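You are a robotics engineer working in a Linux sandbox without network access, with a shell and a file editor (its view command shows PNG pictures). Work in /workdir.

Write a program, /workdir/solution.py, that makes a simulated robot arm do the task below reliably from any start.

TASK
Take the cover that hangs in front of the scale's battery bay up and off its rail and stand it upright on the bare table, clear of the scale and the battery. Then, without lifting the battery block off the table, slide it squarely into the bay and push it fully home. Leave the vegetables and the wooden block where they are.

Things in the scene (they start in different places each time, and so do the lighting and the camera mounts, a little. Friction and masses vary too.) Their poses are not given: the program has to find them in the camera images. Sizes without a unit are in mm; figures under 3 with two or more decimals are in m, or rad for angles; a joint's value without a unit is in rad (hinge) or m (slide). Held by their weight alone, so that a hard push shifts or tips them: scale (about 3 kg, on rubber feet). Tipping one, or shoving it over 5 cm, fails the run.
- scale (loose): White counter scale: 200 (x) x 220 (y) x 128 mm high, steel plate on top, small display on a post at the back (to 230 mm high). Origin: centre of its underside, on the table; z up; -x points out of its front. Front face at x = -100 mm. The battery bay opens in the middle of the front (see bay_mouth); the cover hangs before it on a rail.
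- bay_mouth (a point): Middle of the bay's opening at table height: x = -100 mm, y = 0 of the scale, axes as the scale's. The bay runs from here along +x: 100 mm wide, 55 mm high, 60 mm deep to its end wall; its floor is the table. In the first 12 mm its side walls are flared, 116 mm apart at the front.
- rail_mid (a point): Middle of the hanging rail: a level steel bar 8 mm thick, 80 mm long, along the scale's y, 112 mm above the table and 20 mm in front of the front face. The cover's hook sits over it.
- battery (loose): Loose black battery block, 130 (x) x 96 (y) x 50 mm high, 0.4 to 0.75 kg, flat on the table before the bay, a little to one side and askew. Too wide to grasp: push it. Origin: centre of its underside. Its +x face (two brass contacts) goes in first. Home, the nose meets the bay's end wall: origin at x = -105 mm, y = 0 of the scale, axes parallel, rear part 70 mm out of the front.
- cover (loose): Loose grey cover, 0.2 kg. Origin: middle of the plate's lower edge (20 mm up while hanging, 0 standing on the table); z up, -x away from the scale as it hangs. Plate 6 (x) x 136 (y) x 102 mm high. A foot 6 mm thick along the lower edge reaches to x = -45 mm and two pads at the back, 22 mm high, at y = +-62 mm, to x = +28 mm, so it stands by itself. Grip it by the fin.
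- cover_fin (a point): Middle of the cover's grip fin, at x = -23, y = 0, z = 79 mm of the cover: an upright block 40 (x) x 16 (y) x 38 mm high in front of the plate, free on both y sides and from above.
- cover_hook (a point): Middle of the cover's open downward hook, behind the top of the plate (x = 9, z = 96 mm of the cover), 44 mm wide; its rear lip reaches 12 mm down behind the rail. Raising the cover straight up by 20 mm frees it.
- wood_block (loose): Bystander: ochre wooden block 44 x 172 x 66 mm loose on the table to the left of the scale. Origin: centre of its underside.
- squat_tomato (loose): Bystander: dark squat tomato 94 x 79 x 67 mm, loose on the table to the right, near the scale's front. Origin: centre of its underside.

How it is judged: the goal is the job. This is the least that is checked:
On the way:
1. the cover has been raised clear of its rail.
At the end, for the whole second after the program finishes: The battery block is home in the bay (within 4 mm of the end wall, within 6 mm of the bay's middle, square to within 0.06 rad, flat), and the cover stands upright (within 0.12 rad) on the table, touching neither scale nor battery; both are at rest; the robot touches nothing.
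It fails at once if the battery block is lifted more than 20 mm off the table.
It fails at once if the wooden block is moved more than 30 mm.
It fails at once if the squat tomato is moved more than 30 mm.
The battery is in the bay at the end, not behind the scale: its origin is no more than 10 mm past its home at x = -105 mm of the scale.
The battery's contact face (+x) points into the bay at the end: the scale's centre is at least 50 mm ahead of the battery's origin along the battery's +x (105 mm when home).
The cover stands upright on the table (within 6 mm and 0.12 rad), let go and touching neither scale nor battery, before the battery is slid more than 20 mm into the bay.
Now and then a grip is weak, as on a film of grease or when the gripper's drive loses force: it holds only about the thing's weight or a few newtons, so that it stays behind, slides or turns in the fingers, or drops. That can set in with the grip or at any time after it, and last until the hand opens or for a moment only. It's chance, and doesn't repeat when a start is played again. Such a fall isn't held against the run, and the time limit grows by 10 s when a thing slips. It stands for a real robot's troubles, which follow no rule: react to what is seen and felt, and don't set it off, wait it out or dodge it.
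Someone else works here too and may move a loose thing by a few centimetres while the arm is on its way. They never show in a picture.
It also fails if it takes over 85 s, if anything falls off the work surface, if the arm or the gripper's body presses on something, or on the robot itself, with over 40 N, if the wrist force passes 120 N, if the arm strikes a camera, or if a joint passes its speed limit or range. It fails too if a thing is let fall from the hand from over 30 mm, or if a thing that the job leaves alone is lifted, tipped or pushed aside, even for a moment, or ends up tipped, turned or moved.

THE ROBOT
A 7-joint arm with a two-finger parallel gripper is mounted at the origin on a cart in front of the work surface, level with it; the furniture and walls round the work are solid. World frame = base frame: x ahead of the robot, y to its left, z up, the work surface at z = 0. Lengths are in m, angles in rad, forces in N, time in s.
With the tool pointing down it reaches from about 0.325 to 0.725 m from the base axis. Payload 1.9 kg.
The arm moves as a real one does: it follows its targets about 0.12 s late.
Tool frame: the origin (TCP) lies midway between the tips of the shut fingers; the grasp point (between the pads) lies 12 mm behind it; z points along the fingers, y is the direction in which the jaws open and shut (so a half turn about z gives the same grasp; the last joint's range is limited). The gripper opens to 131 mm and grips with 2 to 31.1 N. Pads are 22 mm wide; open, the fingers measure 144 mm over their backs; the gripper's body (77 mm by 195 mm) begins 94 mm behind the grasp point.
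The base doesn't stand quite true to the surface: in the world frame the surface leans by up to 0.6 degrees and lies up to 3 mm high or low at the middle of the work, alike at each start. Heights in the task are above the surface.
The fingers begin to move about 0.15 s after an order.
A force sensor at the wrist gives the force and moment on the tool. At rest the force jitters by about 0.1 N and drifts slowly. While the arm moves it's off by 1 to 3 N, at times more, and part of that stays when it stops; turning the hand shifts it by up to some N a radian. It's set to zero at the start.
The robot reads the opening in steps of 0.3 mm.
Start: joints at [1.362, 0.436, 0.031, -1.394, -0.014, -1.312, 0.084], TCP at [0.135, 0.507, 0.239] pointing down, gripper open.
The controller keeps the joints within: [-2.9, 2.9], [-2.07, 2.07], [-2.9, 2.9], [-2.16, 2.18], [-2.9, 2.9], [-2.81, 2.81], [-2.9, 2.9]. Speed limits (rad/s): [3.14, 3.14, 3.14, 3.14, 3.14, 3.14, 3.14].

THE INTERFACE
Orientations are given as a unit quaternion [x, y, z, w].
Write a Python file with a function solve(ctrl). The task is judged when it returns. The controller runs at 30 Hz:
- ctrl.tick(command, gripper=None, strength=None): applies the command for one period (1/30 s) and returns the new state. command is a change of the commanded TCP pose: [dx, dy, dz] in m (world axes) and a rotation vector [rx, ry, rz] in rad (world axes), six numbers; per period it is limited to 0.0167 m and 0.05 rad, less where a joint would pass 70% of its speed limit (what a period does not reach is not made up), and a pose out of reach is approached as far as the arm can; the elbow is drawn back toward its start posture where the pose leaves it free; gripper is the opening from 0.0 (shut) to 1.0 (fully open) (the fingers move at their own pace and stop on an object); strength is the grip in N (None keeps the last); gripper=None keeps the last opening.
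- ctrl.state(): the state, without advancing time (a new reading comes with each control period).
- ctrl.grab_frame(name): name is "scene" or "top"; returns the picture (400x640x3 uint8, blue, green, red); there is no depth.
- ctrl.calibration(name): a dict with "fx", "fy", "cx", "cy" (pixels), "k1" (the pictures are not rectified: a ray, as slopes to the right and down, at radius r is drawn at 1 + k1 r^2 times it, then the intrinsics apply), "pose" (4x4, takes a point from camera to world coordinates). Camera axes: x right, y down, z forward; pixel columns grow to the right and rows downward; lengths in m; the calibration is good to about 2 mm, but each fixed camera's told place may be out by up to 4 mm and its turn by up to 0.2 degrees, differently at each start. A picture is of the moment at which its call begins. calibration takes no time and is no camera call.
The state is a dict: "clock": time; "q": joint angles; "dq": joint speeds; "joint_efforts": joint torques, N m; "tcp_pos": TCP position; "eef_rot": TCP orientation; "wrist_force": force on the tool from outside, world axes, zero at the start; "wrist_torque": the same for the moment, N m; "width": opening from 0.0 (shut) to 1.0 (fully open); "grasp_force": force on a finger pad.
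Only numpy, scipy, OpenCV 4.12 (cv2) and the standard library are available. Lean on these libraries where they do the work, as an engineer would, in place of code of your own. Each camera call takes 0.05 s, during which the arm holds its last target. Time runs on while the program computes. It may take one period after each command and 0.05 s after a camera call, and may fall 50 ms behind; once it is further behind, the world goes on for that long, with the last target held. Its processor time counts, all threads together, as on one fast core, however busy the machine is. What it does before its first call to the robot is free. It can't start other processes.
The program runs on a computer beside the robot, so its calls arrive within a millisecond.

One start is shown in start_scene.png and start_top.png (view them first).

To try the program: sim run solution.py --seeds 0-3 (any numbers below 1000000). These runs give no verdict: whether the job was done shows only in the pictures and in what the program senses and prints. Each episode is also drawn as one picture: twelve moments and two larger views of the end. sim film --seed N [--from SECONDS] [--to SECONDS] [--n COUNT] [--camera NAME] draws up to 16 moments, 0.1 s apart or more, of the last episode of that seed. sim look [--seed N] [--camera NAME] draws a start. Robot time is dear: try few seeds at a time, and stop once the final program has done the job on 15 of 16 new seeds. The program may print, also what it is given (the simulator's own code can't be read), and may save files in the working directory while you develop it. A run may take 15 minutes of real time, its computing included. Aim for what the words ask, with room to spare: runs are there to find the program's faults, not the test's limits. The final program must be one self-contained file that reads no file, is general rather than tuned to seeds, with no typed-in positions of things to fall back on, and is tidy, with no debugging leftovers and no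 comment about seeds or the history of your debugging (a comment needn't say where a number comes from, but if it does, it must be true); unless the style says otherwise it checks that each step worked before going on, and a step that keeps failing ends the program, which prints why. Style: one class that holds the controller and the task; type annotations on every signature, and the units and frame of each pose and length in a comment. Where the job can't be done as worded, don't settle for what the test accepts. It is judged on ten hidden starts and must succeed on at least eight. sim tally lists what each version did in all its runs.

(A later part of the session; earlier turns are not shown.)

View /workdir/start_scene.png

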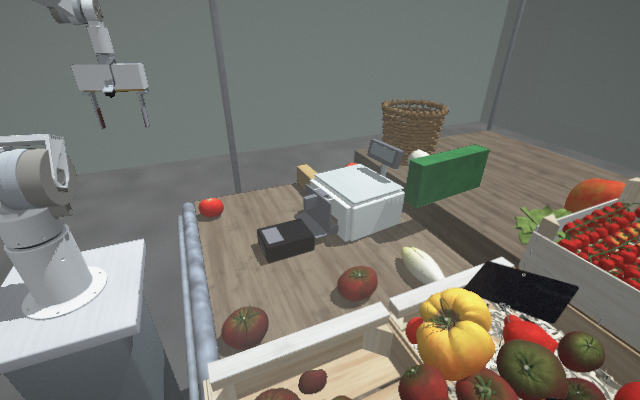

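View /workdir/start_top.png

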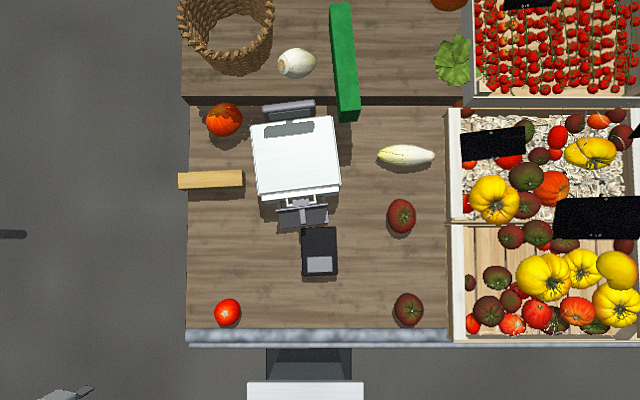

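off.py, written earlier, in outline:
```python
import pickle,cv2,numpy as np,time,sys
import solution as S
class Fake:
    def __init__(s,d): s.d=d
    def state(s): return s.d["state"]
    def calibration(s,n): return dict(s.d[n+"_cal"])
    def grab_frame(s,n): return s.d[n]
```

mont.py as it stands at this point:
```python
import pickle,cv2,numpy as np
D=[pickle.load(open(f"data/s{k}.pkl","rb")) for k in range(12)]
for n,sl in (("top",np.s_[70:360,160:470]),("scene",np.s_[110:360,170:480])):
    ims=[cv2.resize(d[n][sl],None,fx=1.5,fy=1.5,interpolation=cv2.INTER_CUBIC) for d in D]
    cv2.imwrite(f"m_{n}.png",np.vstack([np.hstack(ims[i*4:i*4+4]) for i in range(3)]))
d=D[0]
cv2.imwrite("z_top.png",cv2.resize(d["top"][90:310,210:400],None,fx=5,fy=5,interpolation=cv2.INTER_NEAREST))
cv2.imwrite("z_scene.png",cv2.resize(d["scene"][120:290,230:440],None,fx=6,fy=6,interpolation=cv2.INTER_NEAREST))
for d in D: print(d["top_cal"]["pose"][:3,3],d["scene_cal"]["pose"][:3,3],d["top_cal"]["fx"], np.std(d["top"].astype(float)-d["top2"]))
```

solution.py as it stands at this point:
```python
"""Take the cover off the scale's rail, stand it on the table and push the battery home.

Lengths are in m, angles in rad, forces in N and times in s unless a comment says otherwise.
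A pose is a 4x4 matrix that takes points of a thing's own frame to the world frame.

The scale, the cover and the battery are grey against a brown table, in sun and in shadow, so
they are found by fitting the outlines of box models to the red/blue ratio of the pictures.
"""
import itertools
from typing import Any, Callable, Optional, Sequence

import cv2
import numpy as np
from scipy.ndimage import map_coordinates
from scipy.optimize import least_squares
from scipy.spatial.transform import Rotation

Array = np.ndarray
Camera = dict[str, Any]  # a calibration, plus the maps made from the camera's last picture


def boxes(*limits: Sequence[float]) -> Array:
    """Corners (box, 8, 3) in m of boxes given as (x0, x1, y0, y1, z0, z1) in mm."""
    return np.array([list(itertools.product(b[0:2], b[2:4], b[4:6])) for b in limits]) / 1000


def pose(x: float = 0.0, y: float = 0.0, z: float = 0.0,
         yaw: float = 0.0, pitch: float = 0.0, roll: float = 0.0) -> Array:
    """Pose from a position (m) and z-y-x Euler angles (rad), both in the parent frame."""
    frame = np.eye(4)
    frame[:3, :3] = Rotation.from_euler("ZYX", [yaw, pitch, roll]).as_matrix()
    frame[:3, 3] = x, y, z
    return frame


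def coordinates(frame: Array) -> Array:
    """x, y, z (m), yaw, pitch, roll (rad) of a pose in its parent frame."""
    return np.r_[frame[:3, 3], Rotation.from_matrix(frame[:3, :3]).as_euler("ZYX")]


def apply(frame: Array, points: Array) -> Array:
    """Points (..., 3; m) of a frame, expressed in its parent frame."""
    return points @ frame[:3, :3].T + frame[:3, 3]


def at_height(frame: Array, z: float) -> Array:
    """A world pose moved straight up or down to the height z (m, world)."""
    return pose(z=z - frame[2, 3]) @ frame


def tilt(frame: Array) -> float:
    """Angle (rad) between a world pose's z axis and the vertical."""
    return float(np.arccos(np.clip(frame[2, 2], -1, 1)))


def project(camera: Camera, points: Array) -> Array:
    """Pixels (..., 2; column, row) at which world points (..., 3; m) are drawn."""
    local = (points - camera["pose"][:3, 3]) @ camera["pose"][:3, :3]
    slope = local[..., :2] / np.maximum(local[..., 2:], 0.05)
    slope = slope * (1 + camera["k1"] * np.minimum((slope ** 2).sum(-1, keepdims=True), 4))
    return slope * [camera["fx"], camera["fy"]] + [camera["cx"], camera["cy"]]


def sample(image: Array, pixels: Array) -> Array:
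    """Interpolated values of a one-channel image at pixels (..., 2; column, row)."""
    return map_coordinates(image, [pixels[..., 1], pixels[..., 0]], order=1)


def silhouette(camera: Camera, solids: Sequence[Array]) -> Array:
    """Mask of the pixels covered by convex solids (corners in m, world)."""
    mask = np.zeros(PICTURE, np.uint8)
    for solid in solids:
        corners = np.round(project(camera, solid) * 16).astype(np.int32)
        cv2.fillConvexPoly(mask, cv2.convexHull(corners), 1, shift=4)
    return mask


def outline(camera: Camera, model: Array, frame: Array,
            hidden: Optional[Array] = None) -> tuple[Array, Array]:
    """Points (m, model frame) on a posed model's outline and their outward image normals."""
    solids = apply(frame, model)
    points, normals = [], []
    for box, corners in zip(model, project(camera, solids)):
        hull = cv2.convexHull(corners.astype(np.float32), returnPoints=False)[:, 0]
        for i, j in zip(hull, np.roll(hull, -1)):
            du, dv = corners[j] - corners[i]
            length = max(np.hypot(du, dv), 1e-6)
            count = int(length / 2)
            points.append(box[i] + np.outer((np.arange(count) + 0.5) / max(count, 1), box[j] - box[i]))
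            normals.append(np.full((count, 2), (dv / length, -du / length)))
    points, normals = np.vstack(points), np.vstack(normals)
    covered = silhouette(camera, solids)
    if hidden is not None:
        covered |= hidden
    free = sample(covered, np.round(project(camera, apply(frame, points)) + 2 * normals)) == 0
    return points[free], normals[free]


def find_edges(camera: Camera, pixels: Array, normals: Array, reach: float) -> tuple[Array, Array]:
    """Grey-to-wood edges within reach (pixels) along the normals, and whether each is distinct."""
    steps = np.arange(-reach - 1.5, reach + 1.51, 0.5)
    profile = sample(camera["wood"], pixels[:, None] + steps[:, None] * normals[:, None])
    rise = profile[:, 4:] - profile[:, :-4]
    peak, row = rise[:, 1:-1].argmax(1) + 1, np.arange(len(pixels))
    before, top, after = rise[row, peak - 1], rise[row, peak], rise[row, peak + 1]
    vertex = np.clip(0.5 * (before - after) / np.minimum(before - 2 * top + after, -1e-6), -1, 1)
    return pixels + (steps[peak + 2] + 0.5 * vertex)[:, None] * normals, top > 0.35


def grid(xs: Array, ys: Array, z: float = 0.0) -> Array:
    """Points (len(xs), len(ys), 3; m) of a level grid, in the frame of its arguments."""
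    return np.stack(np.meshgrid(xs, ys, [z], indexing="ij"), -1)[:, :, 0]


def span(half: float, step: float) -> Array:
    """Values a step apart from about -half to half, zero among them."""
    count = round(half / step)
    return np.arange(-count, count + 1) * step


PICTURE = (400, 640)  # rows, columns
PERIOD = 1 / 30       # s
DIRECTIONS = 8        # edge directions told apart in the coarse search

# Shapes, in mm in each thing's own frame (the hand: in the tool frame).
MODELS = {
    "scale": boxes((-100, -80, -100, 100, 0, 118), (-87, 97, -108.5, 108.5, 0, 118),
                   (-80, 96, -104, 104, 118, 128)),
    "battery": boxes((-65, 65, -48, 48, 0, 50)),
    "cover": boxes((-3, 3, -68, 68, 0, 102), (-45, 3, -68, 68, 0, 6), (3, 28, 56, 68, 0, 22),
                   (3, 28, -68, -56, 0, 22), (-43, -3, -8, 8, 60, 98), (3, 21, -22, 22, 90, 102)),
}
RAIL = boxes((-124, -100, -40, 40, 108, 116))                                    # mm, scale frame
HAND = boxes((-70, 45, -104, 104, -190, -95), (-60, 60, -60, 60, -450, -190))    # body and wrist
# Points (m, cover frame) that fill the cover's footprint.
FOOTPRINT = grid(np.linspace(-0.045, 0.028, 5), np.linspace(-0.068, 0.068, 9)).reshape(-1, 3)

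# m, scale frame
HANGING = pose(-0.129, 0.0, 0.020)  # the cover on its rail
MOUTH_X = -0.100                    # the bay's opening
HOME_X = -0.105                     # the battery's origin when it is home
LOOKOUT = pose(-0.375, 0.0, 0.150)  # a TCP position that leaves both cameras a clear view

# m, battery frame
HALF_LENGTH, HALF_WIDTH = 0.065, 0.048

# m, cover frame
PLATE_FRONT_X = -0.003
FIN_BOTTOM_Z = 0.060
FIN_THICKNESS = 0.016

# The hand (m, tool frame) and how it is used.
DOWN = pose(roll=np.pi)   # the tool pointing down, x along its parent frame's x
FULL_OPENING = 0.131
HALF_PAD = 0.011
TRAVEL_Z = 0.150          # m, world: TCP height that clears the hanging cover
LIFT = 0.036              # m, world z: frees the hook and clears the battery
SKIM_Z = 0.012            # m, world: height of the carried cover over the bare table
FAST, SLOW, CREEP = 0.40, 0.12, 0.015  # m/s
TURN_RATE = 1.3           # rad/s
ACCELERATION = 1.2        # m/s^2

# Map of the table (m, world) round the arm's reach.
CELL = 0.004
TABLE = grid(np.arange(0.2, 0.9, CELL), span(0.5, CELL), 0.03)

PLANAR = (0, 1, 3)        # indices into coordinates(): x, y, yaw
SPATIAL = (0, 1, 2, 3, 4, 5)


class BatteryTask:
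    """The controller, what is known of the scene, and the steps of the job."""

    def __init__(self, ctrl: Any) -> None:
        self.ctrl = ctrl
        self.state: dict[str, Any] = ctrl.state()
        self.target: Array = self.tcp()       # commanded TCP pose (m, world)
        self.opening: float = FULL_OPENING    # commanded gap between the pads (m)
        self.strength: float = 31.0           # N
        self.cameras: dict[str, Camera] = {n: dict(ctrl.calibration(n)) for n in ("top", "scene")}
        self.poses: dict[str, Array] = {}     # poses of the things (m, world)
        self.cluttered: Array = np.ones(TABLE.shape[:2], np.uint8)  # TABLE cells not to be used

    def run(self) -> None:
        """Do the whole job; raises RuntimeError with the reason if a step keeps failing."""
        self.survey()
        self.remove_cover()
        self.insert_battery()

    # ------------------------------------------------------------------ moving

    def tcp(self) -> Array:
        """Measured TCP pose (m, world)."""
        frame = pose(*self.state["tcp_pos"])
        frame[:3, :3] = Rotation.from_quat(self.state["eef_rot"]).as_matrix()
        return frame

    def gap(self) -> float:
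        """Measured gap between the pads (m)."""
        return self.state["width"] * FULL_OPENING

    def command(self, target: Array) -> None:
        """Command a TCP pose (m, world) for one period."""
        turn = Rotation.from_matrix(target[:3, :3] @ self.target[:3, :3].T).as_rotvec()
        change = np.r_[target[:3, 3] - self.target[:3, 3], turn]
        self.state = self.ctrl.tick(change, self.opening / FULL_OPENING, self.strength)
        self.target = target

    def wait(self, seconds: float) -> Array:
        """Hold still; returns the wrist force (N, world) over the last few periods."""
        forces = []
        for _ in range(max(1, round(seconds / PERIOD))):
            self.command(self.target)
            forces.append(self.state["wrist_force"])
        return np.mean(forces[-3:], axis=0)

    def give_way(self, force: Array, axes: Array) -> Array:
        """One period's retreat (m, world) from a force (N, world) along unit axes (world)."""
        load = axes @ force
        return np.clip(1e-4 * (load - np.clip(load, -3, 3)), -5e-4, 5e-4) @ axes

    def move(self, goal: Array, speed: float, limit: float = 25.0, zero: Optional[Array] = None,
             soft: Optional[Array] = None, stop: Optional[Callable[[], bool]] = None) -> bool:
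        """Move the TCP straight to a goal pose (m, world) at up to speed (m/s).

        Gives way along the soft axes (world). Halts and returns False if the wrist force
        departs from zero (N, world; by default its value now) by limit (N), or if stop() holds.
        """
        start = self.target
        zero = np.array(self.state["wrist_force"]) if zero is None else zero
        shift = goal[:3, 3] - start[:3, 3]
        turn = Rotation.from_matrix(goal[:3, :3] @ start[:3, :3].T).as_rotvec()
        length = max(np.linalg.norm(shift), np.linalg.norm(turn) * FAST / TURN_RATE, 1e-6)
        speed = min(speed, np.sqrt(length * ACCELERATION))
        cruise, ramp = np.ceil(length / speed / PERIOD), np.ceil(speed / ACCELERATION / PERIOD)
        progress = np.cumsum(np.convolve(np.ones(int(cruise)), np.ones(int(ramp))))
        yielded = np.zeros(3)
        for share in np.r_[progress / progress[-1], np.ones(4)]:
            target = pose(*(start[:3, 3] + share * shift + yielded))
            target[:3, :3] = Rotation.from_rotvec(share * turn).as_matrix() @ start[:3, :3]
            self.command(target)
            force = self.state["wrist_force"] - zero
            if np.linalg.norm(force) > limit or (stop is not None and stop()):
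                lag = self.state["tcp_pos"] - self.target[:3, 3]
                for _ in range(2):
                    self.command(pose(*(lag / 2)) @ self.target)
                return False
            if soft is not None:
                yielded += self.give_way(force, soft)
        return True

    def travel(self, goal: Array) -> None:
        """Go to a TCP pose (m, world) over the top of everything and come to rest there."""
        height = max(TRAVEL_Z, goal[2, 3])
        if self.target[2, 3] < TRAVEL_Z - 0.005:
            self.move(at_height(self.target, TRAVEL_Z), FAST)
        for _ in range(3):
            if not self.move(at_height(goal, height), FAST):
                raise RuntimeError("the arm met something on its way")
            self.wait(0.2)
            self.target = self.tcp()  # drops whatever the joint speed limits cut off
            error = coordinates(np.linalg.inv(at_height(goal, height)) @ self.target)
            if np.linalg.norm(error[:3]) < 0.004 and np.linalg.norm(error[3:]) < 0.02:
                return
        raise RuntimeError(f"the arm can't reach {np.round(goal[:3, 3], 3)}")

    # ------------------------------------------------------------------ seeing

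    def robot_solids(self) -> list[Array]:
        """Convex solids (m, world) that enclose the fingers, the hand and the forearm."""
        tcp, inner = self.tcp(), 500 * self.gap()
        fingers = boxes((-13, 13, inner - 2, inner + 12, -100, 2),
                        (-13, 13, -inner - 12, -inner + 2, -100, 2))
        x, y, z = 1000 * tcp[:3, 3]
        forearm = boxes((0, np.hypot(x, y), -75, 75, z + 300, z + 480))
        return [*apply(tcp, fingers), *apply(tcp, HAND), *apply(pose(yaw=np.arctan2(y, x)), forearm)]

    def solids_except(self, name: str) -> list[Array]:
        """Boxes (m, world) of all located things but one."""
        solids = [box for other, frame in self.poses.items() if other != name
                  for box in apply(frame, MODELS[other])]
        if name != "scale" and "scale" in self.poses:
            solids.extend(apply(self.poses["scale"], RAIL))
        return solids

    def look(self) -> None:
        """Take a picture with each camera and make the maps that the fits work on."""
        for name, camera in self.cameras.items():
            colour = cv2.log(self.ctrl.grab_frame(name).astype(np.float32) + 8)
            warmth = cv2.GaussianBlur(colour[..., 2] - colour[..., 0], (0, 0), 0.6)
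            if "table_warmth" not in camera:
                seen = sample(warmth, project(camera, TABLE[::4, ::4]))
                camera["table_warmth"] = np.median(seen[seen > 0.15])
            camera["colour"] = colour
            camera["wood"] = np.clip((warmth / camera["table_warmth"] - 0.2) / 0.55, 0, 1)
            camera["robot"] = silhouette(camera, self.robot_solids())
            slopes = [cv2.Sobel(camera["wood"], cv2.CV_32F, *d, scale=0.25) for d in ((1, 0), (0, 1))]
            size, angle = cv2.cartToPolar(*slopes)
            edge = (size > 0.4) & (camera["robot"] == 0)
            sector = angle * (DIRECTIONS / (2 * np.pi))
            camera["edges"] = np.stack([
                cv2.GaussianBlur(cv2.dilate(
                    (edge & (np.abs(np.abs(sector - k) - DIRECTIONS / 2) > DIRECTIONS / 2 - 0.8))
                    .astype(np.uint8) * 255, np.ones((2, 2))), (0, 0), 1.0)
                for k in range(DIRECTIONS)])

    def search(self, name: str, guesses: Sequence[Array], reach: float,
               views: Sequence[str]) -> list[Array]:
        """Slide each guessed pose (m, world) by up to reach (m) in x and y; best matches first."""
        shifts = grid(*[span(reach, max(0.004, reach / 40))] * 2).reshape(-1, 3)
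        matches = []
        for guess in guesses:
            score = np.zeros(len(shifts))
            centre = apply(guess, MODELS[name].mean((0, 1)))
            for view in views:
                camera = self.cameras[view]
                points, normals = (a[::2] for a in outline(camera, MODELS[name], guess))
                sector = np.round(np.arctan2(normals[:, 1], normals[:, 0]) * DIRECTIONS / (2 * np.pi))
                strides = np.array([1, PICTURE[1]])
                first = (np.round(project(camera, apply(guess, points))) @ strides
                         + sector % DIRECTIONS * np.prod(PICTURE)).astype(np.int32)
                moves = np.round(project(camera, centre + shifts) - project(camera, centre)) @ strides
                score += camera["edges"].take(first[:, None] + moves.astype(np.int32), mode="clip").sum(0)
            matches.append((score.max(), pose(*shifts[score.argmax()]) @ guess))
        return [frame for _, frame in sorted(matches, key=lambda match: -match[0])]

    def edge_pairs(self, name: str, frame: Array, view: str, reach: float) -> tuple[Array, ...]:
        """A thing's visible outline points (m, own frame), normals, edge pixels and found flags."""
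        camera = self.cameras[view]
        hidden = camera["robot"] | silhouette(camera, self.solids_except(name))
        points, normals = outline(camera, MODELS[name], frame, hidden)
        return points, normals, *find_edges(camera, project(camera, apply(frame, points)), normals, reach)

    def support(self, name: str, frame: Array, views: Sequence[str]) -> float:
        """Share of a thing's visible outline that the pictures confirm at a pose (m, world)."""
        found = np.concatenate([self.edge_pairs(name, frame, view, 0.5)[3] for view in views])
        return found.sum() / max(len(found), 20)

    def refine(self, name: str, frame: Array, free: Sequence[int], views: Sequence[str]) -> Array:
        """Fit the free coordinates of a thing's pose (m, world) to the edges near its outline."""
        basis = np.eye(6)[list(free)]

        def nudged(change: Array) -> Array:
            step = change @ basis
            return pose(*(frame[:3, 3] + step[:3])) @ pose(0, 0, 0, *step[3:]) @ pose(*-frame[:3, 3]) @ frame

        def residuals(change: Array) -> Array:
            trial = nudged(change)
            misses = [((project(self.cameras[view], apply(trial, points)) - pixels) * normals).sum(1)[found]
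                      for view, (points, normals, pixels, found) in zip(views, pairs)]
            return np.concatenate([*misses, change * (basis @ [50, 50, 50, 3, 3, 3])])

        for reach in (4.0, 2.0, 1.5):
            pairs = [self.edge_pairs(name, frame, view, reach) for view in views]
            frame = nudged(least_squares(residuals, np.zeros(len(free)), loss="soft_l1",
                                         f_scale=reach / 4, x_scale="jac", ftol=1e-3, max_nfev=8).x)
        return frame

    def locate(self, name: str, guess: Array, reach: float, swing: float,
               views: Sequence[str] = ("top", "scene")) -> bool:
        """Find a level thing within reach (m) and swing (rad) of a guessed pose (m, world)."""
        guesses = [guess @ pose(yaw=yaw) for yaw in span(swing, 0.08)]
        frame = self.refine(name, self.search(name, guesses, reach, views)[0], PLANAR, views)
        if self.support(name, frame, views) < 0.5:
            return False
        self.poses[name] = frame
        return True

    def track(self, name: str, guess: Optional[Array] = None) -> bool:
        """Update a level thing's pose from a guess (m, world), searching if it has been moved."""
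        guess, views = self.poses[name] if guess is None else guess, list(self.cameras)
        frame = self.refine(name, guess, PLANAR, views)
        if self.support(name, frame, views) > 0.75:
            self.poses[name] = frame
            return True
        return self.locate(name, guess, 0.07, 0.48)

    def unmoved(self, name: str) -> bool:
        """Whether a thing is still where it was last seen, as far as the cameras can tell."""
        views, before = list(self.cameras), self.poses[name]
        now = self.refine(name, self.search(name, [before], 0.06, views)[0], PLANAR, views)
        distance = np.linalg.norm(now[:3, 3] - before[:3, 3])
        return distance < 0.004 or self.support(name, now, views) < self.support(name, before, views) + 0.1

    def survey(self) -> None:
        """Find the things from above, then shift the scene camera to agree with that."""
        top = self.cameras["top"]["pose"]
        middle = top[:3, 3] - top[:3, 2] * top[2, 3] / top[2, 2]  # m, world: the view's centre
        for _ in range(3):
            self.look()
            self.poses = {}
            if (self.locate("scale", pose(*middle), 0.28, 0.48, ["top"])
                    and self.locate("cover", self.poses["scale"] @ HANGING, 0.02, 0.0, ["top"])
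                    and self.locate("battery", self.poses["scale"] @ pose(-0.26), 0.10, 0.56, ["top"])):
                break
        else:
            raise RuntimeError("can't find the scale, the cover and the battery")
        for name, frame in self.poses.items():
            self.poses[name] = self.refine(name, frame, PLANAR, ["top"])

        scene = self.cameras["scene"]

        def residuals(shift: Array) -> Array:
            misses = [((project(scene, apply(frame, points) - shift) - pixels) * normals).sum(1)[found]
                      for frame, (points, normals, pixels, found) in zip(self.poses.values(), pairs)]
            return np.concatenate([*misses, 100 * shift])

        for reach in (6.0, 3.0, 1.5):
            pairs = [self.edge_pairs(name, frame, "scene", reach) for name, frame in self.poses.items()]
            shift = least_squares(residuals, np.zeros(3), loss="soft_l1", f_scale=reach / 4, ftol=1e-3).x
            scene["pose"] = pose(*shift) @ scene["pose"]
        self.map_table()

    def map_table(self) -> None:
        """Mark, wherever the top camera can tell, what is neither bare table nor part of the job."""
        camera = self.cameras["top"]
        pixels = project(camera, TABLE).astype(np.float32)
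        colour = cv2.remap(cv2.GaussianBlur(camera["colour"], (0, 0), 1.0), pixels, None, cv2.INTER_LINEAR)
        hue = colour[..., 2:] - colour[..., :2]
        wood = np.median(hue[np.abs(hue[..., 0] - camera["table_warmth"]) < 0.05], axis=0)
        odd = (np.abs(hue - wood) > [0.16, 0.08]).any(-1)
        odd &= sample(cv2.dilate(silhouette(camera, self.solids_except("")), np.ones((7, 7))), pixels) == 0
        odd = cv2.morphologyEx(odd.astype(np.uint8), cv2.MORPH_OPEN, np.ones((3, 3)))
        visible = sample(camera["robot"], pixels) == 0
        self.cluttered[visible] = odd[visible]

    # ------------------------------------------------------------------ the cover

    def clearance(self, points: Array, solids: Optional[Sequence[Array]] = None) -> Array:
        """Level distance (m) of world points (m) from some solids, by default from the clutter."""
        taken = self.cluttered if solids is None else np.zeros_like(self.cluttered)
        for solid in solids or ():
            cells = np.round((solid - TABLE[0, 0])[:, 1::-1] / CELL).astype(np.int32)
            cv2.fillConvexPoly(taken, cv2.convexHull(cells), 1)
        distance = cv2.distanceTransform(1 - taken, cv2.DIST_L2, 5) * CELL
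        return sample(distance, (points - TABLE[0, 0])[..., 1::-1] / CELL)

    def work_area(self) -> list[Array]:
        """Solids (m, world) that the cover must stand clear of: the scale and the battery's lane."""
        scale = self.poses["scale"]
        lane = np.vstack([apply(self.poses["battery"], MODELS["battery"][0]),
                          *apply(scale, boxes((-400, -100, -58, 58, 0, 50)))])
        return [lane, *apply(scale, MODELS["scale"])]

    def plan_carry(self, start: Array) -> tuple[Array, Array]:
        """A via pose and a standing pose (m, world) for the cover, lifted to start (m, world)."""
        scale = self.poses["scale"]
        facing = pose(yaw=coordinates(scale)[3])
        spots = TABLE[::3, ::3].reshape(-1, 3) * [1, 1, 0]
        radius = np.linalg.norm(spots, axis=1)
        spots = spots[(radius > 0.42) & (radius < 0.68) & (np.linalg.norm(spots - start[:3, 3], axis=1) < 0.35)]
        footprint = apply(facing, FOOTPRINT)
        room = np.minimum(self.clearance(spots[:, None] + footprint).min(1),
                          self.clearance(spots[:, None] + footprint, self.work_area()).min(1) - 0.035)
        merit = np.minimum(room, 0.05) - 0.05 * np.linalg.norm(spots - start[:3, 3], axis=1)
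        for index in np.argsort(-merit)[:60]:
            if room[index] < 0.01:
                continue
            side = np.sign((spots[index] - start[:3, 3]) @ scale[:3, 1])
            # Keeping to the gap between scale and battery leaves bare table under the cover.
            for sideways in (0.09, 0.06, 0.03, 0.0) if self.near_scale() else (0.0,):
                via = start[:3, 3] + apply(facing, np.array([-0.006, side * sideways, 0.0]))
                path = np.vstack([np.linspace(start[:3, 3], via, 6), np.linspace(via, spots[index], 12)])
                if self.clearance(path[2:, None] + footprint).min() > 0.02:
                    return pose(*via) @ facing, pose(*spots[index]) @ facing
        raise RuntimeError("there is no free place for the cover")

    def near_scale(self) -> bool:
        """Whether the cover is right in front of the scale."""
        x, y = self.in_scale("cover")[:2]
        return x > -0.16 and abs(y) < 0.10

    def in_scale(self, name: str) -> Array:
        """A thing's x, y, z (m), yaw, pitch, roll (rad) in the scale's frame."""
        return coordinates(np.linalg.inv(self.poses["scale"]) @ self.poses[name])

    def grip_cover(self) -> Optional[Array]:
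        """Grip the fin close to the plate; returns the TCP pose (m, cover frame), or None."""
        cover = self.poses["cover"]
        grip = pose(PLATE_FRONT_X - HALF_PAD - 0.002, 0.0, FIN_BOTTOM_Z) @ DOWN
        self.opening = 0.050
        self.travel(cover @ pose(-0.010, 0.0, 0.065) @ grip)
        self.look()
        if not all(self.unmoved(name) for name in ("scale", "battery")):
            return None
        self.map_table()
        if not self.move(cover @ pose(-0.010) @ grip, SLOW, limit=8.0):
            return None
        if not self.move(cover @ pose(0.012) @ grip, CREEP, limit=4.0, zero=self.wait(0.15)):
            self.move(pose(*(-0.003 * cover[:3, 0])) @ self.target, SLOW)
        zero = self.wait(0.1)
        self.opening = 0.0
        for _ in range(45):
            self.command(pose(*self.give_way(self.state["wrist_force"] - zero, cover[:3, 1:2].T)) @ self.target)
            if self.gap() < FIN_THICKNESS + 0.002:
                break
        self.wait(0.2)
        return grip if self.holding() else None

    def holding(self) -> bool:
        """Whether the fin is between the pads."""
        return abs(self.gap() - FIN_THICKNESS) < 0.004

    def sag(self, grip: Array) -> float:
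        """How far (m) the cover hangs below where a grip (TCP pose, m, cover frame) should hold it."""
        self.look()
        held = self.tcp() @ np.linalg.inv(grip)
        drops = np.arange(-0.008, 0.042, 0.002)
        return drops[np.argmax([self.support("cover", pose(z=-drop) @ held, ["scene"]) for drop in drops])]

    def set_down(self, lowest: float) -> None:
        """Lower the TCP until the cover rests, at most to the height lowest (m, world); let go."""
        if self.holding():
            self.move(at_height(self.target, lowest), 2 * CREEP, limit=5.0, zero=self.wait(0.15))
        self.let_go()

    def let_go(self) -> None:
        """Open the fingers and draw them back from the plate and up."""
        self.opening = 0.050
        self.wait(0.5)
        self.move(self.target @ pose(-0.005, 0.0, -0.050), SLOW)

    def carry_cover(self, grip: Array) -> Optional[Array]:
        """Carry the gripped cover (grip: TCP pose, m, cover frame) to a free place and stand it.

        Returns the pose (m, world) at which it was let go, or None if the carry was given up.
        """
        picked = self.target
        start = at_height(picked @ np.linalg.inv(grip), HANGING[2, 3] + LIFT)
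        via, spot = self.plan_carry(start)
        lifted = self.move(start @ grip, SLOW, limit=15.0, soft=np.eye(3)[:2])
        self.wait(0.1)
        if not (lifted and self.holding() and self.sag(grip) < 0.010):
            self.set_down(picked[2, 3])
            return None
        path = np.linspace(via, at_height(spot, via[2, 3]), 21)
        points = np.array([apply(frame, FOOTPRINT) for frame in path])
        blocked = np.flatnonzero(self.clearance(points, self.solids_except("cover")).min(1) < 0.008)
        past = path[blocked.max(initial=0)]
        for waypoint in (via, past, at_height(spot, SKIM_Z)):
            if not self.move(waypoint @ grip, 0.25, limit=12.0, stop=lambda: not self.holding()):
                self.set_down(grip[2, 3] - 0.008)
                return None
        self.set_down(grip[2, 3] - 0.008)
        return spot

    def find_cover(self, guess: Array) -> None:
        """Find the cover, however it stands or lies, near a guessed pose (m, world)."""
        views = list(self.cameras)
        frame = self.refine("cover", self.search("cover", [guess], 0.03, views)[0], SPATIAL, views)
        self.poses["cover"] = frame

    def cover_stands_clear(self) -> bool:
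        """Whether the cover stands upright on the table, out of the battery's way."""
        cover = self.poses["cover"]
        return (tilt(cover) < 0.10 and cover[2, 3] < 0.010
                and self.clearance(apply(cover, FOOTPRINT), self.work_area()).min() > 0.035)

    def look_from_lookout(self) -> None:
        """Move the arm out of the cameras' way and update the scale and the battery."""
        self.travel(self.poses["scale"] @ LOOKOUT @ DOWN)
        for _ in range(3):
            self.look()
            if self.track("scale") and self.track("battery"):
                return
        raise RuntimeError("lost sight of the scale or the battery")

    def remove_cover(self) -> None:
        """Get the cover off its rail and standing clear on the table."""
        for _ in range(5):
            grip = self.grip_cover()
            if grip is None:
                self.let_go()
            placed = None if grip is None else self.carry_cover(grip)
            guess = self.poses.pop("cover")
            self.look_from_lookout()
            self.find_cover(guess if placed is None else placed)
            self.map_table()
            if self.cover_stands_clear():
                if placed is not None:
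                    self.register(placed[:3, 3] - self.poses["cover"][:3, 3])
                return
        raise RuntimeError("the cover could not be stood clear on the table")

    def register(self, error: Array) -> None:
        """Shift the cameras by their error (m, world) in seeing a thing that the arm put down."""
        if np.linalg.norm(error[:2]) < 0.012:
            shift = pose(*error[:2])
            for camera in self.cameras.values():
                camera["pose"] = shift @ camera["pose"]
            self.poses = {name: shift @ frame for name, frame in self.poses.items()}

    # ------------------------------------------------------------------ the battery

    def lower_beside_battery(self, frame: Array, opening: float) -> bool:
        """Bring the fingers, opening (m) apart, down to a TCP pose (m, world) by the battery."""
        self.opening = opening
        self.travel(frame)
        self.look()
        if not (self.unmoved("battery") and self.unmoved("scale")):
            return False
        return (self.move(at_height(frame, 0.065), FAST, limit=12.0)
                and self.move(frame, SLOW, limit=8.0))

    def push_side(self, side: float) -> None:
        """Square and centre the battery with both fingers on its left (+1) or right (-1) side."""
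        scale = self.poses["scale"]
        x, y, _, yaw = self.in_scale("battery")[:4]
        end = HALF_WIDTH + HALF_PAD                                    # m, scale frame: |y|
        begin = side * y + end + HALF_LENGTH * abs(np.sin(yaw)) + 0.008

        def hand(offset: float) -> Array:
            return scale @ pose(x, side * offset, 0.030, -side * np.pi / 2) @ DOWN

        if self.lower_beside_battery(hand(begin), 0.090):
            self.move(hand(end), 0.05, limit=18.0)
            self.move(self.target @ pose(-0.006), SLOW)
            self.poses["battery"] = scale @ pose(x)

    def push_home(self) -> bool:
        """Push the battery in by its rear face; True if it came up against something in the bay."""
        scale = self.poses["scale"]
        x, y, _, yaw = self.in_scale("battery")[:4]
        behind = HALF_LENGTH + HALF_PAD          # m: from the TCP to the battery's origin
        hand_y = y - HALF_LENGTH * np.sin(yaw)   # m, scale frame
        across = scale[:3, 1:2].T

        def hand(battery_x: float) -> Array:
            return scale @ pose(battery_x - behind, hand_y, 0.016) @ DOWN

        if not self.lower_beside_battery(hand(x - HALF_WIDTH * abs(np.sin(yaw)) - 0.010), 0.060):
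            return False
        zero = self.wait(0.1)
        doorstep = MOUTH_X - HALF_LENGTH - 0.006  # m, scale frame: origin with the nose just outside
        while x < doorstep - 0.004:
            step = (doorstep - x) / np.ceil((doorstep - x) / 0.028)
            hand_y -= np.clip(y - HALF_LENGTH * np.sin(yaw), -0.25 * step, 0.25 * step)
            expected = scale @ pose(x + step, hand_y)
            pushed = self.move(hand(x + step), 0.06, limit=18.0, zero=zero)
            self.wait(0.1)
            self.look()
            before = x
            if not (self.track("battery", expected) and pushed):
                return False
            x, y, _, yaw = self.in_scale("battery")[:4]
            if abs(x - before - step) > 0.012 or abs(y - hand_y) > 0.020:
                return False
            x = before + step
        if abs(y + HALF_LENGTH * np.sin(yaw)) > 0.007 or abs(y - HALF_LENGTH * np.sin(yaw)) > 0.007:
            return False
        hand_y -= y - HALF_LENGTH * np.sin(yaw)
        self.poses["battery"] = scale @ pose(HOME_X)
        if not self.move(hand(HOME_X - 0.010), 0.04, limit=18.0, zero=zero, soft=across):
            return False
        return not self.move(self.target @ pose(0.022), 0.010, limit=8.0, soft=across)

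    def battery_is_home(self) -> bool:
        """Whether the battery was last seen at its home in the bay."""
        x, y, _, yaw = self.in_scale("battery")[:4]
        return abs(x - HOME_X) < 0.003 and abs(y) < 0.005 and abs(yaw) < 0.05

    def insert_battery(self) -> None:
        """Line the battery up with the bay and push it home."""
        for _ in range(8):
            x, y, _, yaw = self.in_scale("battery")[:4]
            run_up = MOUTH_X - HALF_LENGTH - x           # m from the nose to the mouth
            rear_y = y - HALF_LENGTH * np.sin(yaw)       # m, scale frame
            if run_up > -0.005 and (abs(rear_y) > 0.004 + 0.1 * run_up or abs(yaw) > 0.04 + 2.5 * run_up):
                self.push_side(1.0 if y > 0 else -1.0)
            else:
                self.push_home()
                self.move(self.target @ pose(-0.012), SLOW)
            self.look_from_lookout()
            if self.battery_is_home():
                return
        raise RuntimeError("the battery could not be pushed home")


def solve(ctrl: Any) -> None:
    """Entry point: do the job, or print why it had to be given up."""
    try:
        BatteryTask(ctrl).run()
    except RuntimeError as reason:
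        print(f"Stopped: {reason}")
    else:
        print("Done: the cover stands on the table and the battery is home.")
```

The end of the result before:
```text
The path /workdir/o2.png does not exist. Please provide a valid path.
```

```bash
cd /workdir; cat > dbg.py <<'E'
from off import *
d=pickle.load(open(f"data/s0.pkl","rb")); t=S.BatteryTask(Fake(d))
try: t.survey()
except Exception as e: print(e,{n:S.coordinates(f) for n,f in t.poses.items()})
c=t.cameras["top"];print(c["table_warmth"])
f=t.search("scale",[S.pose(.66,0,0,y) for y in S.span(.48,.08)],.28,["top"]);print([S.coordinates(g) for g in f[:3]])
g=t.refine("scale",f[0],S.PLANAR,["top"]);print(S.coordinates(g),t.support("scale",g,["top"]))
cv2.imwrite("o.png",np.vstack([c["wood"]*255,c["edges"][0],c["robot"]*255]))
E
python3 dbg.py
```

```text
can't find the scale, the cover and the battery {'scale': array([ 0.798,  0.001,  0.   , -0.051,  0.   ,  0.   ])}
0.38846
[array([0.8, 0. , 0. , 0. , 0. , 0. ]), array([ 0.8 ,  0.  ,  0.  , -0.08,  0.  ,  0.  ]), array([ 0.8 ,  0.  ,  0.  , -0.16,  0.  ,  0.  ])]
[ 0.798  0.001  0.    -0.051  0.     0.   ] 0.5555555555555556
[ WARN:0@0.673] global loadsave.cpp:1063 imwrite_ Unsupported depth image for selected encoder is fallbacked to CV_8U.
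```

```bash
cd /workdir; python3 - <<'E'
s=open("solution.py").read()
s=s.replace('''RAIL = boxes((-124, -100, -40, 40, 108, 116))                                    # mm, scale frame
''','''FITTINGS = boxes((-124, -100, -40, 40, 108, 116), (92, 117, -62, 62, 175, 230))  # rail and display
''').replace('apply(self.poses["scale"], RAIL)','apply(self.poses["scale"], FITTINGS)')
s=s.replace('''    def search(self, name: str, guesses''','''    def search(self, model: Array, guesses''').replace('apply(guess, MODELS[name].mean','apply(guess, model.mean').replace('outline(camera, MODELS[name], guess))','outline(camera, model, guess))')
s=s.replace('self.search(name,','self.search(MODELS[name],').replace('self.search("cover",','self.search(MODELS["cover"],')
s=s.replace('''        for _ in range(3):
            self.look()
            self.poses = {}
            if (self.locate("scale", pose(*middle), 0.28, 0.48, ["top"])
''','''        covered = np.vstack([MODELS["scale"], FITTINGS, apply(HANGING, MODELS["cover"])])
        for _ in range(3):
            self.look()
            self.poses = {}
            guess = self.search(covered, [pose(*middle, yaw) for yaw in span(0.48, 0.08)], 0.24, ["top"])[0]
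            if (self.locate("scale", guess, 0.008, 0.0, ["top"])
''')
open("solution.py","w").write(s)
E
OMP_NUM_THREADS=1 python3 off.py
```

View /workdir/o.png

View /workdir/o2.png

```text
0 [0.194 0.032 0.014 0.009] [ 0.751  0.003 -0.056] [-0.244 -0.023  0.054] [-0.745  0.087  1.277] [ 0.887 -3.624 -1.139] [0.691 1.    1.    0.823 1.    0.818] [0.388 0.232] [ 0.611 -0.057] [ 0.512 -0.212]
1 [0.183 0.032 0.013 0.011] [0.759 0.039 0.135] [-0.245 -0.042  0.013] [-1.455  0.118  2.655] [-8.355 -3.848  5.457] [0.891 1.    0.986 0.771 1.    1.   ] [0.441 0.3  ] [0.613 0.109] [0.536 0.22 ]
2 [0.19  0.033 0.014 0.008] [0.774 0.023 0.101] [-0.25   0.035  0.188] [-0.578  0.156 -7.449] [  0.807 -10.646   5.441] [0.846 1.    0.987 0.761 1.    1.   ] [0.412 0.254] [ 0.645 -0.05 ] [ 0.488 -0.224]
3 [0.212 0.037 0.017 0.009] [ 0.752 -0.005 -0.09 ] [-0.245  0.015  0.063] [-1.146  0.114  0.248] [ -2.309 -10.481   5.253] [0.694 1.    1.    0.822 1.    1.   ] [0.374 0.243] [ 0.608 -0.079] [ 0.488 -0.188]
4 [0.187 0.031 0.013 0.007] [0.751 0.033 0.049] [-0.249 -0.004 -0.138] [-1.521 -0.148  9.141] [-3.231 -5.684  2.299] [0.706 0.966 0.988 0.782 1.    0.771] [0.403 0.27 ] [ 0.619 -0.068] [ 0.488 -0.2  ]
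5 [0.198 0.031 0.013 0.007] [ 0.764  0.027 -0.039] [-0.246  0.02   0.136] [-1.405  0.105  0.81 ] [-5.656 -8.56   4.058] [0.795 1.    0.987 0.759 0.971 0.97 ] [0.445 0.293] [ 0.625 -0.054] [ 0.476 -0.176]
6 [0.183 0.031 0.014 0.007] [0.778 0.029 0.016] [-0.249  0.008  0.121] [-0.697  0.318 -2.684] [ -4.323 -10.307   2.117] [0.905 0.965 1.    0.798 1.    0.955] [0.369 0.249] [ 0.642 -0.061] [ 0.488 -0.188]
7 [0.28  0.035 0.021 0.011] [ 0.766  0.034 -0.073] [-0.25   0.015 -0.049] [-0.771  0.416 -1.837] [-0.218 -6.577  3.914] [0.712 1.    1.    0.764 0.977 0.881] [0.397 0.261] [ 0.623 -0.043] [ 0.5   -0.164]
8 [0.272 0.033 0.023 0.008] [0.756 0.038 0.086] [-0.25  -0.002 -0.106] [-1.149  0.189  1.317] [ -7.684 -10.153   4.842] [0.876 1.    1.    0.762 1.    0.838] [0.486 0.314] [ 0.628 -0.065] [ 0.488 -0.2  ]
9 [0.229 0.03  0.013 0.011] [0.756 0.04  0.122] [-0.25  -0.041 -0.033] [-0.629  0.14  -3.495] [ 4.225 -6.953  0.368] [0.863 0.983 1.    0.811 1.    1.   ] [0.41  0.254] [ 0.624 -0.004] [ 0.488 -0.236]
10 [0.192 0.035 0.018 0.012] [ 0.766  0.04  -0.086] [-0.244  0.037 -0.024] [-1.307  0.302  3.691] [-4.253 -7.658  0.285] [0.753 1.    1.    0.8   1.    0.828] [0.401 0.274] [ 0.624 -0.03 ] [ 0.5   -0.152]
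11 [0.231 0.034 0.019 0.019] [0.766 0.033 0.072] [-0.25   0.026 -0.207] [-0.873  0.278  2.077] [-4.428 -8.206  5.14 ] [0.803 0.981 1.    0.776 1.    1.   ] [0.385 0.251] [ 0.633 -0.014] [ 0.488 -0.2  ]
```

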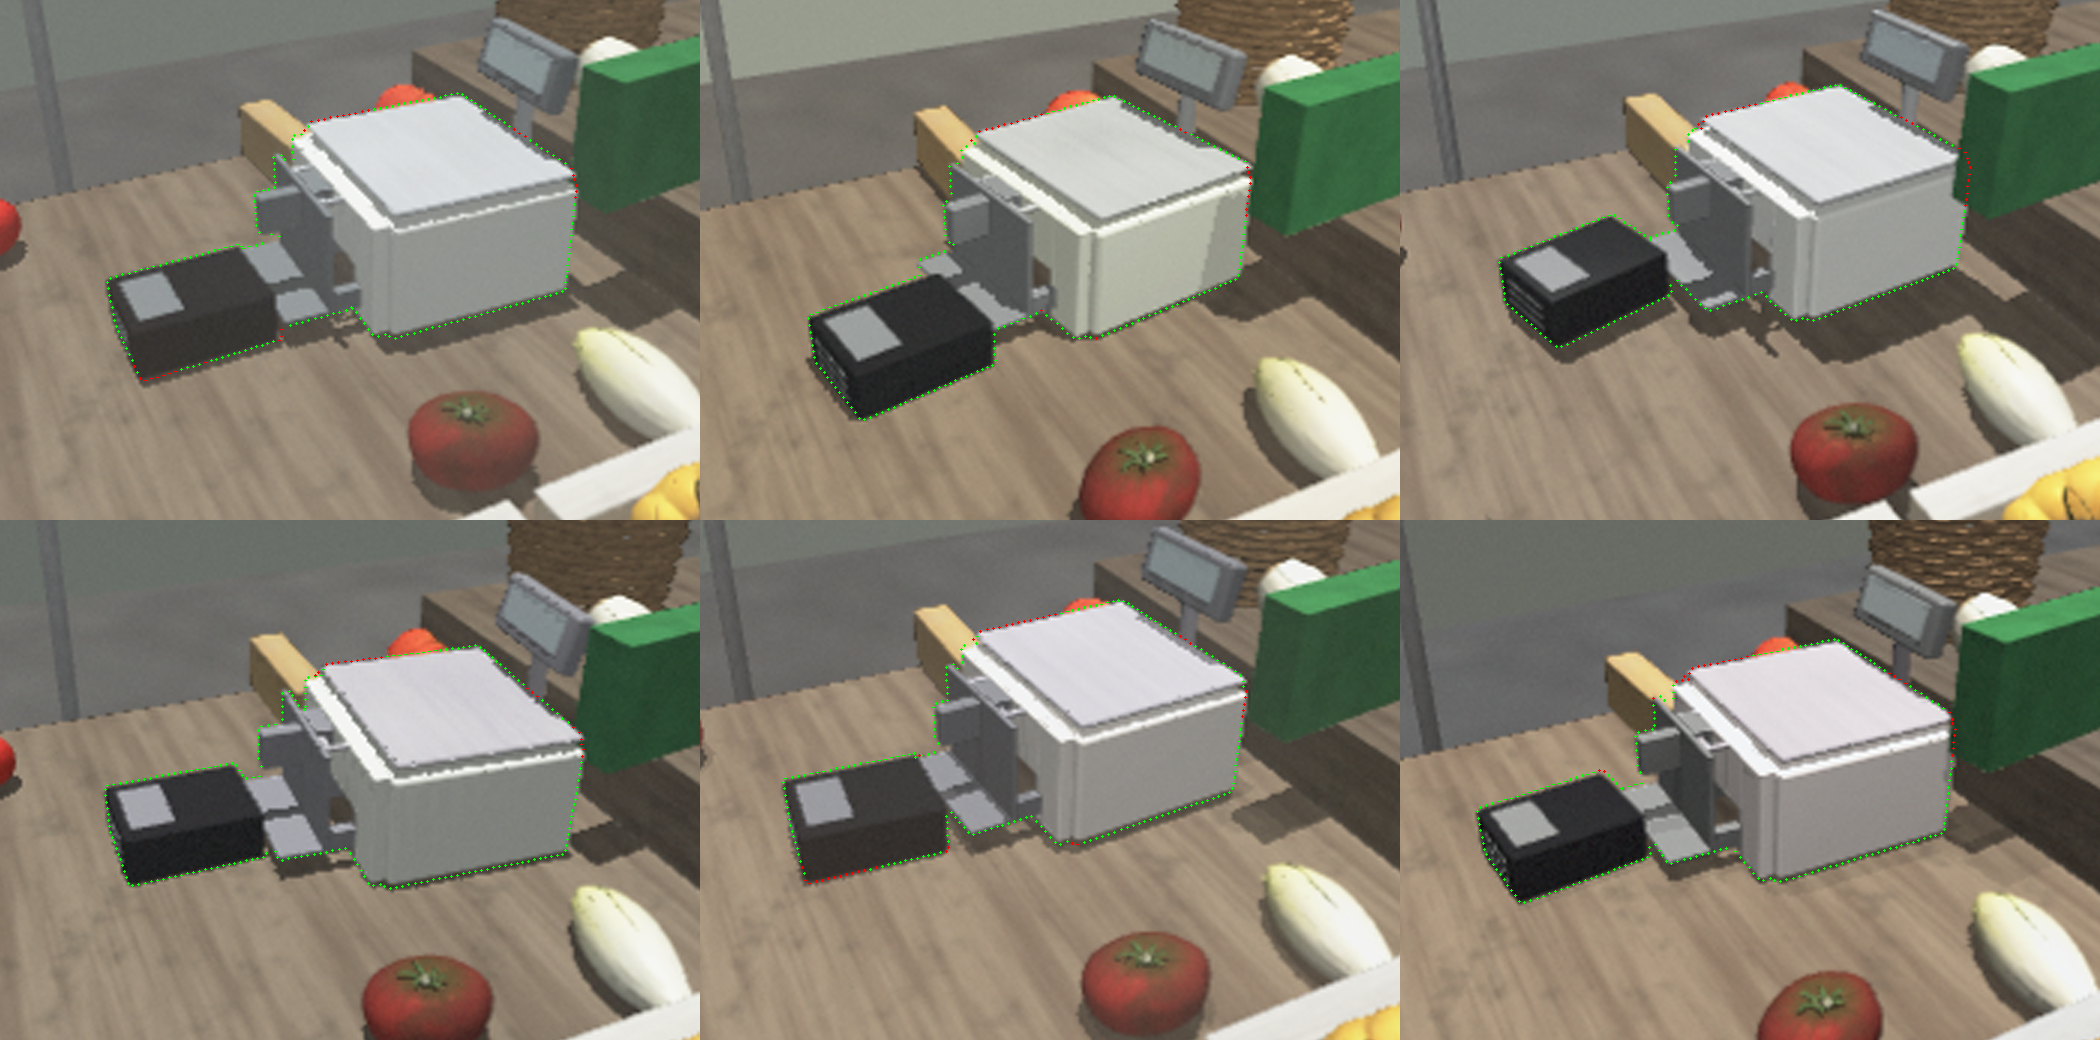

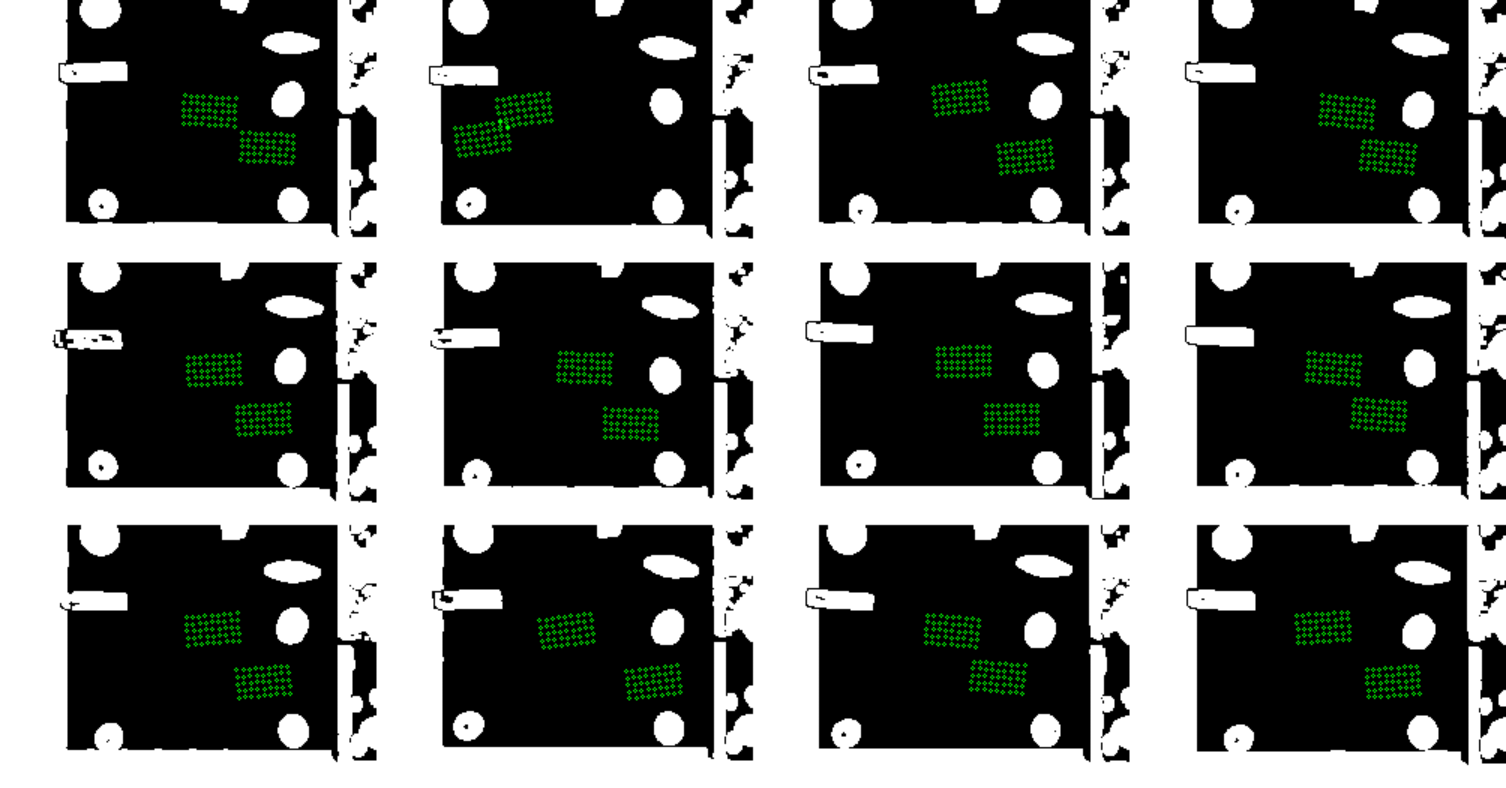

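```bash
cd /workdir; cat > res.py <<'E'
from off import *
import collections
acc=collections.defaultdict(list)
for k in range(12):
    d=pickle.load(open(f"data/s{k}.pkl","rb")); t=S.BatteryTask(Fake(d)); t.survey()
    for v,c in t.cameras.items():
        for n,f in t.poses.items():
            p,nn,px,fo=t.edge_pairs(n,f,v,2.0); r=((px-S.project(c,S.apply(f,p)))*nn).sum(1)
            vals=[set(np.round(S.MODELS[n][...,a].ravel()*1000,1)) for a in range(3)]
            for q,rr,o in zip(np.round(p*1000,1),r,fo):
                if o: acc[v,n,tuple(float(q[a]) if q[a] in vals[a] else None for a in range(3))].append(rr)
for k in sorted(acc,key=str):
    if len(acc[k])>30: print(k,len(acc[k]),round(np.median(acc[k]),2),round(np.std(acc[k]),2))
E
python3 res.py
```

```text
('scene', 'battery', (-65.0, 48.0, None)) 83 0.4 0.42
('scene', 'battery', (-65.0, None, 0.0)) 114 0.7 0.39
('scene', 'battery', (65.0, -48.0, None)) 42 -1.49 0.47
('scene', 'battery', (65.0, None, 50.0)) 31 -1.41 0.61
('scene', 'battery', (None, -48.0, 0.0)) 254 -0.63 0.4
('scene', 'battery', (None, 48.0, 50.0)) 254 -0.99 0.31
('scene', 'cover', (-3.0, 68.0, None)) 71 -0.31 0.41
('scene', 'cover', (-43.0, 8.0, None)) 63 -0.33 0.21
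('scene', 'cover', (-45.0, None, 0.0)) 39 0.63 0.27
('scene', 'cover', (None, -68.0, 0.0)) 125 0.51 0.2
('scene', 'cover', (None, 68.0, 6.0)) 55 -0.38 0.21
('scene', 'scale', (-100.0, 100.0, None)) 36 -0.46 0.63
('scene', 'scale', (-100.0, None, 0.0)) 77 -0.26 0.62
('scene', 'scale', (96.0, None, 128.0)) 237 0.14 0.38
('scene', 'scale', (97.0, -108.5, None)) 147 0.55 0.39
('scene', 'scale', (None, -108.5, 0.0)) 326 -0.73 0.28
('scene', 'scale', (None, 104.0, 128.0)) 160 -0.91 0.59
('top', 'battery', (-65.0, None, 50.0)) 209 -0.25 0.3
('top', 'battery', (65.0, None, 50.0)) 112 -0.68 0.28
('top', 'battery', (None, -48.0, 0.0)) 115 -0.66 0.28
('top', 'battery', (None, -48.0, 50.0)) 167 -0.46 0.22
('top', 'battery', (None, 48.0, 50.0)) 287 -0.48 0.27
('top', 'cover', (-45.0, None, 0.0)) 189 0.05 0.18
('top', 'cover', (3.0, None, 102.0)) 57 0.05 0.25
('top', 'cover', (None, -56.0, 0.0)) 31 -0.01 0.25
('top', 'cover', (None, -68.0, 22.0)) 39 0.1 0.4
('top', 'cover', (None, -68.0, 6.0)) 87 -0.02 0.19
('top', 'cover', (None, 68.0, 22.0)) 32 0.01 0.26
('top', 'cover', (None, 68.0, 6.0)) 90 -0.04 0.19
('top', 'scale', (-100.0, None, 0.0)) 219 0.08 0.88
('top', 'scale', (96.0, None, 128.0)) 284 -0.26 0.35
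('top', 'scale', (97.0, None, 118.0)) 301 0.25 0.42
('top', 'scale', (None, -104.0, 128.0)) 174 1.62 0.28
('top', 'scale', (None, -108.5, 118.0)) 415 0.17 0.25
('top', 'scale', (None, 104.0, 128.0)) 265 1.33 0.29
('top', 'scale', (None, 108.5, 118.0)) 416 0.05 0.27
```

```bash
cd /workdir; cat > bundle.py <<'E'
from off import *
from scipy.optimize import least_squares
def models(q):
    a=q
    return {"scale":S.boxes((-100,-80,-a[0],a[0],a[1],a[2]),(a[3],a[4],-a[5],a[5],a[1],a[2]),(-80,a[6],-a[7],a[7],118,a[8])),
     "battery":S.boxes((-a[9],a[9],-a[10],a[10],a[11],a[12])),"cover":S.MODELS["cover"]}
q=np.array([100,0,118,-87,97,108.5,96,104,128,65,48,0,50.]);q0=q.copy()
Ts=[]
for k in range(12):
    d=pickle.load(open(f"data/s{k}.pkl","rb")); t=S.BatteryTask(Fake(d)); t.survey(); Ts.append((t,d))
glob=np.zeros(5) # dz, pitch, roll, du, dv
loc=np.array([np.r_[np.concatenate([S.coordinates(t.poses[n])[[0,1,3]] for n in ("scale","battery","cover")]),0,0,0,(t.cameras["scene"]["pose"]-d["scene_cal"]["pose"])[:3,3]] for t,d in Ts])*1000
def setup(t,d,l,g):
    W=np.linalg.inv(S.pose(.6,0,g[0]/1000,0,g[1]/1000,g[2]/1000)@S.pose(-.6))
    for i,(n,z) in enumerate((("scale",0),("battery",0),("cover",.02))): t.poses[n]=S.pose(l[3*i]/1000,l[3*i+1]/1000,z,l[3*i+2]/1000)
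    for i,v in enumerate(("top","scene")):
        t.cameras[v]["pose"]=W@S.pose(*l[9+3*i:12+3*i]/1000)@d[v+"_cal"]["pose"]
        t.cameras[v]["cx"]=d[v+"_cal"]["cx"]+g[3];t.cameras[v]["cy"]=d[v+"_cal"]["cy"]+g[4]
for it in range(3):
    S.MODELS.update(models(q)); obs=[]
    for (t,d),l in zip(Ts,loc):
        setup(t,d,l,glob);o=[]
        for v in t.cameras:
            for n,f in t.poses.items():
                p,nn,px,fo=t.edge_pairs(n,f,v,2.0);p,nn,px=p[fo],nn[fo],px[fo]
                M=S.MODELS[n];lo,hi=M.min(1),M.max(1);fr=(p[:,None]-lo)/(hi-lo)
                ok=((fr>-1e-6)&(fr<1+1e-6)).all(2)&((np.minimum(abs(fr),abs(fr-1))<1e-6).sum(2)>=2);b=ok.argmax(1)
                o.append((v,n,b,fr[np.arange(len(b)),b],nn,px))
        obs.append(o)
    def f(x):
        qq,g,L=x[:13],x[13:18],x[18:].reshape(12,15);M=models(qq);r=[(qq-q0)*.2,g*[.3,.1,.1,1,1]]
        for (t,d),l,o in zip(Ts,L,obs):
            setup(t,d,l,g);r.append(l[9:]*.3)
            for v,n,b,fr,nn,px in o:
                lo,hi=M[n].min(1)[b],M[n].max(1)[b]
                r.append(((S.project(t.cameras[v],S.apply(t.poses[n],lo+fr*(hi-lo)))-px)*nn).sum(1))
        return np.concatenate(r)
    s=least_squares(f,np.r_[q,glob,loc.ravel()],loss="soft_l1",f_scale=.5,max_nfev=8,diff_step=None);q,glob,loc=s.x[:13],s.x[13:18],s.x[18:].reshape(12,15)
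    print(q,glob,np.std(s.fun))
print(loc[:,9:])
E
OMP_NUM_THREADS=1 python3 bundle.py
```

```text
[ 99.73    5.438 115.85  -84.48   98.183 109.019  95.664 107.57  128.922  63.978  46.679   2.252  48.495] [-0.935  3.185  0.15  -0.048  0.125] 0.45029205125515465
[ 99.918   6.003 118.034 -84.492  97.808 108.882  95.973 108.123 128.129  63.945  46.699   2.362  48.272] [-2.35   4.512  0.191  1.62  -0.211] 0.41127283082923616
[100.043   6.038 119.003 -84.518  97.772 108.872  96.131 108.14  128.124  63.99   46.7     2.323  48.286] [-2.909  4.707 -0.304  1.788 -0.381] 0.4175109336449378
[[-3.058 -1.456 -3.398  2.933  1.454 -4.205]
 [ 1.42  -1.406  4.769 -1.389  1.408  2.634]
 [-4.088  0.294 -2.329  3.987 -0.294  0.171]
 [-1.597  1.894 -0.613  1.607 -1.893  2.414]
 [-0.984  0.28   2.133  0.995 -0.28   0.185]
 [-0.193  1.094  3.253  0.205 -1.092  1.375]
 [-0.917  1.218 -2.477  0.899 -1.219 -1.897]
 [-2.996 -0.447 -1.727  2.962  0.447  0.378]
 [ 0.747  2.012  4.655 -0.728 -2.008  2.565]
 [-4.861  0.306  0.991  4.795 -0.306 -2.28 ]
 [-0.689  1.106 -0.219  0.681 -1.107 -1.768]
 [-0.634  0.098 -0.763  0.636 -0.098  1.2  ]]
```

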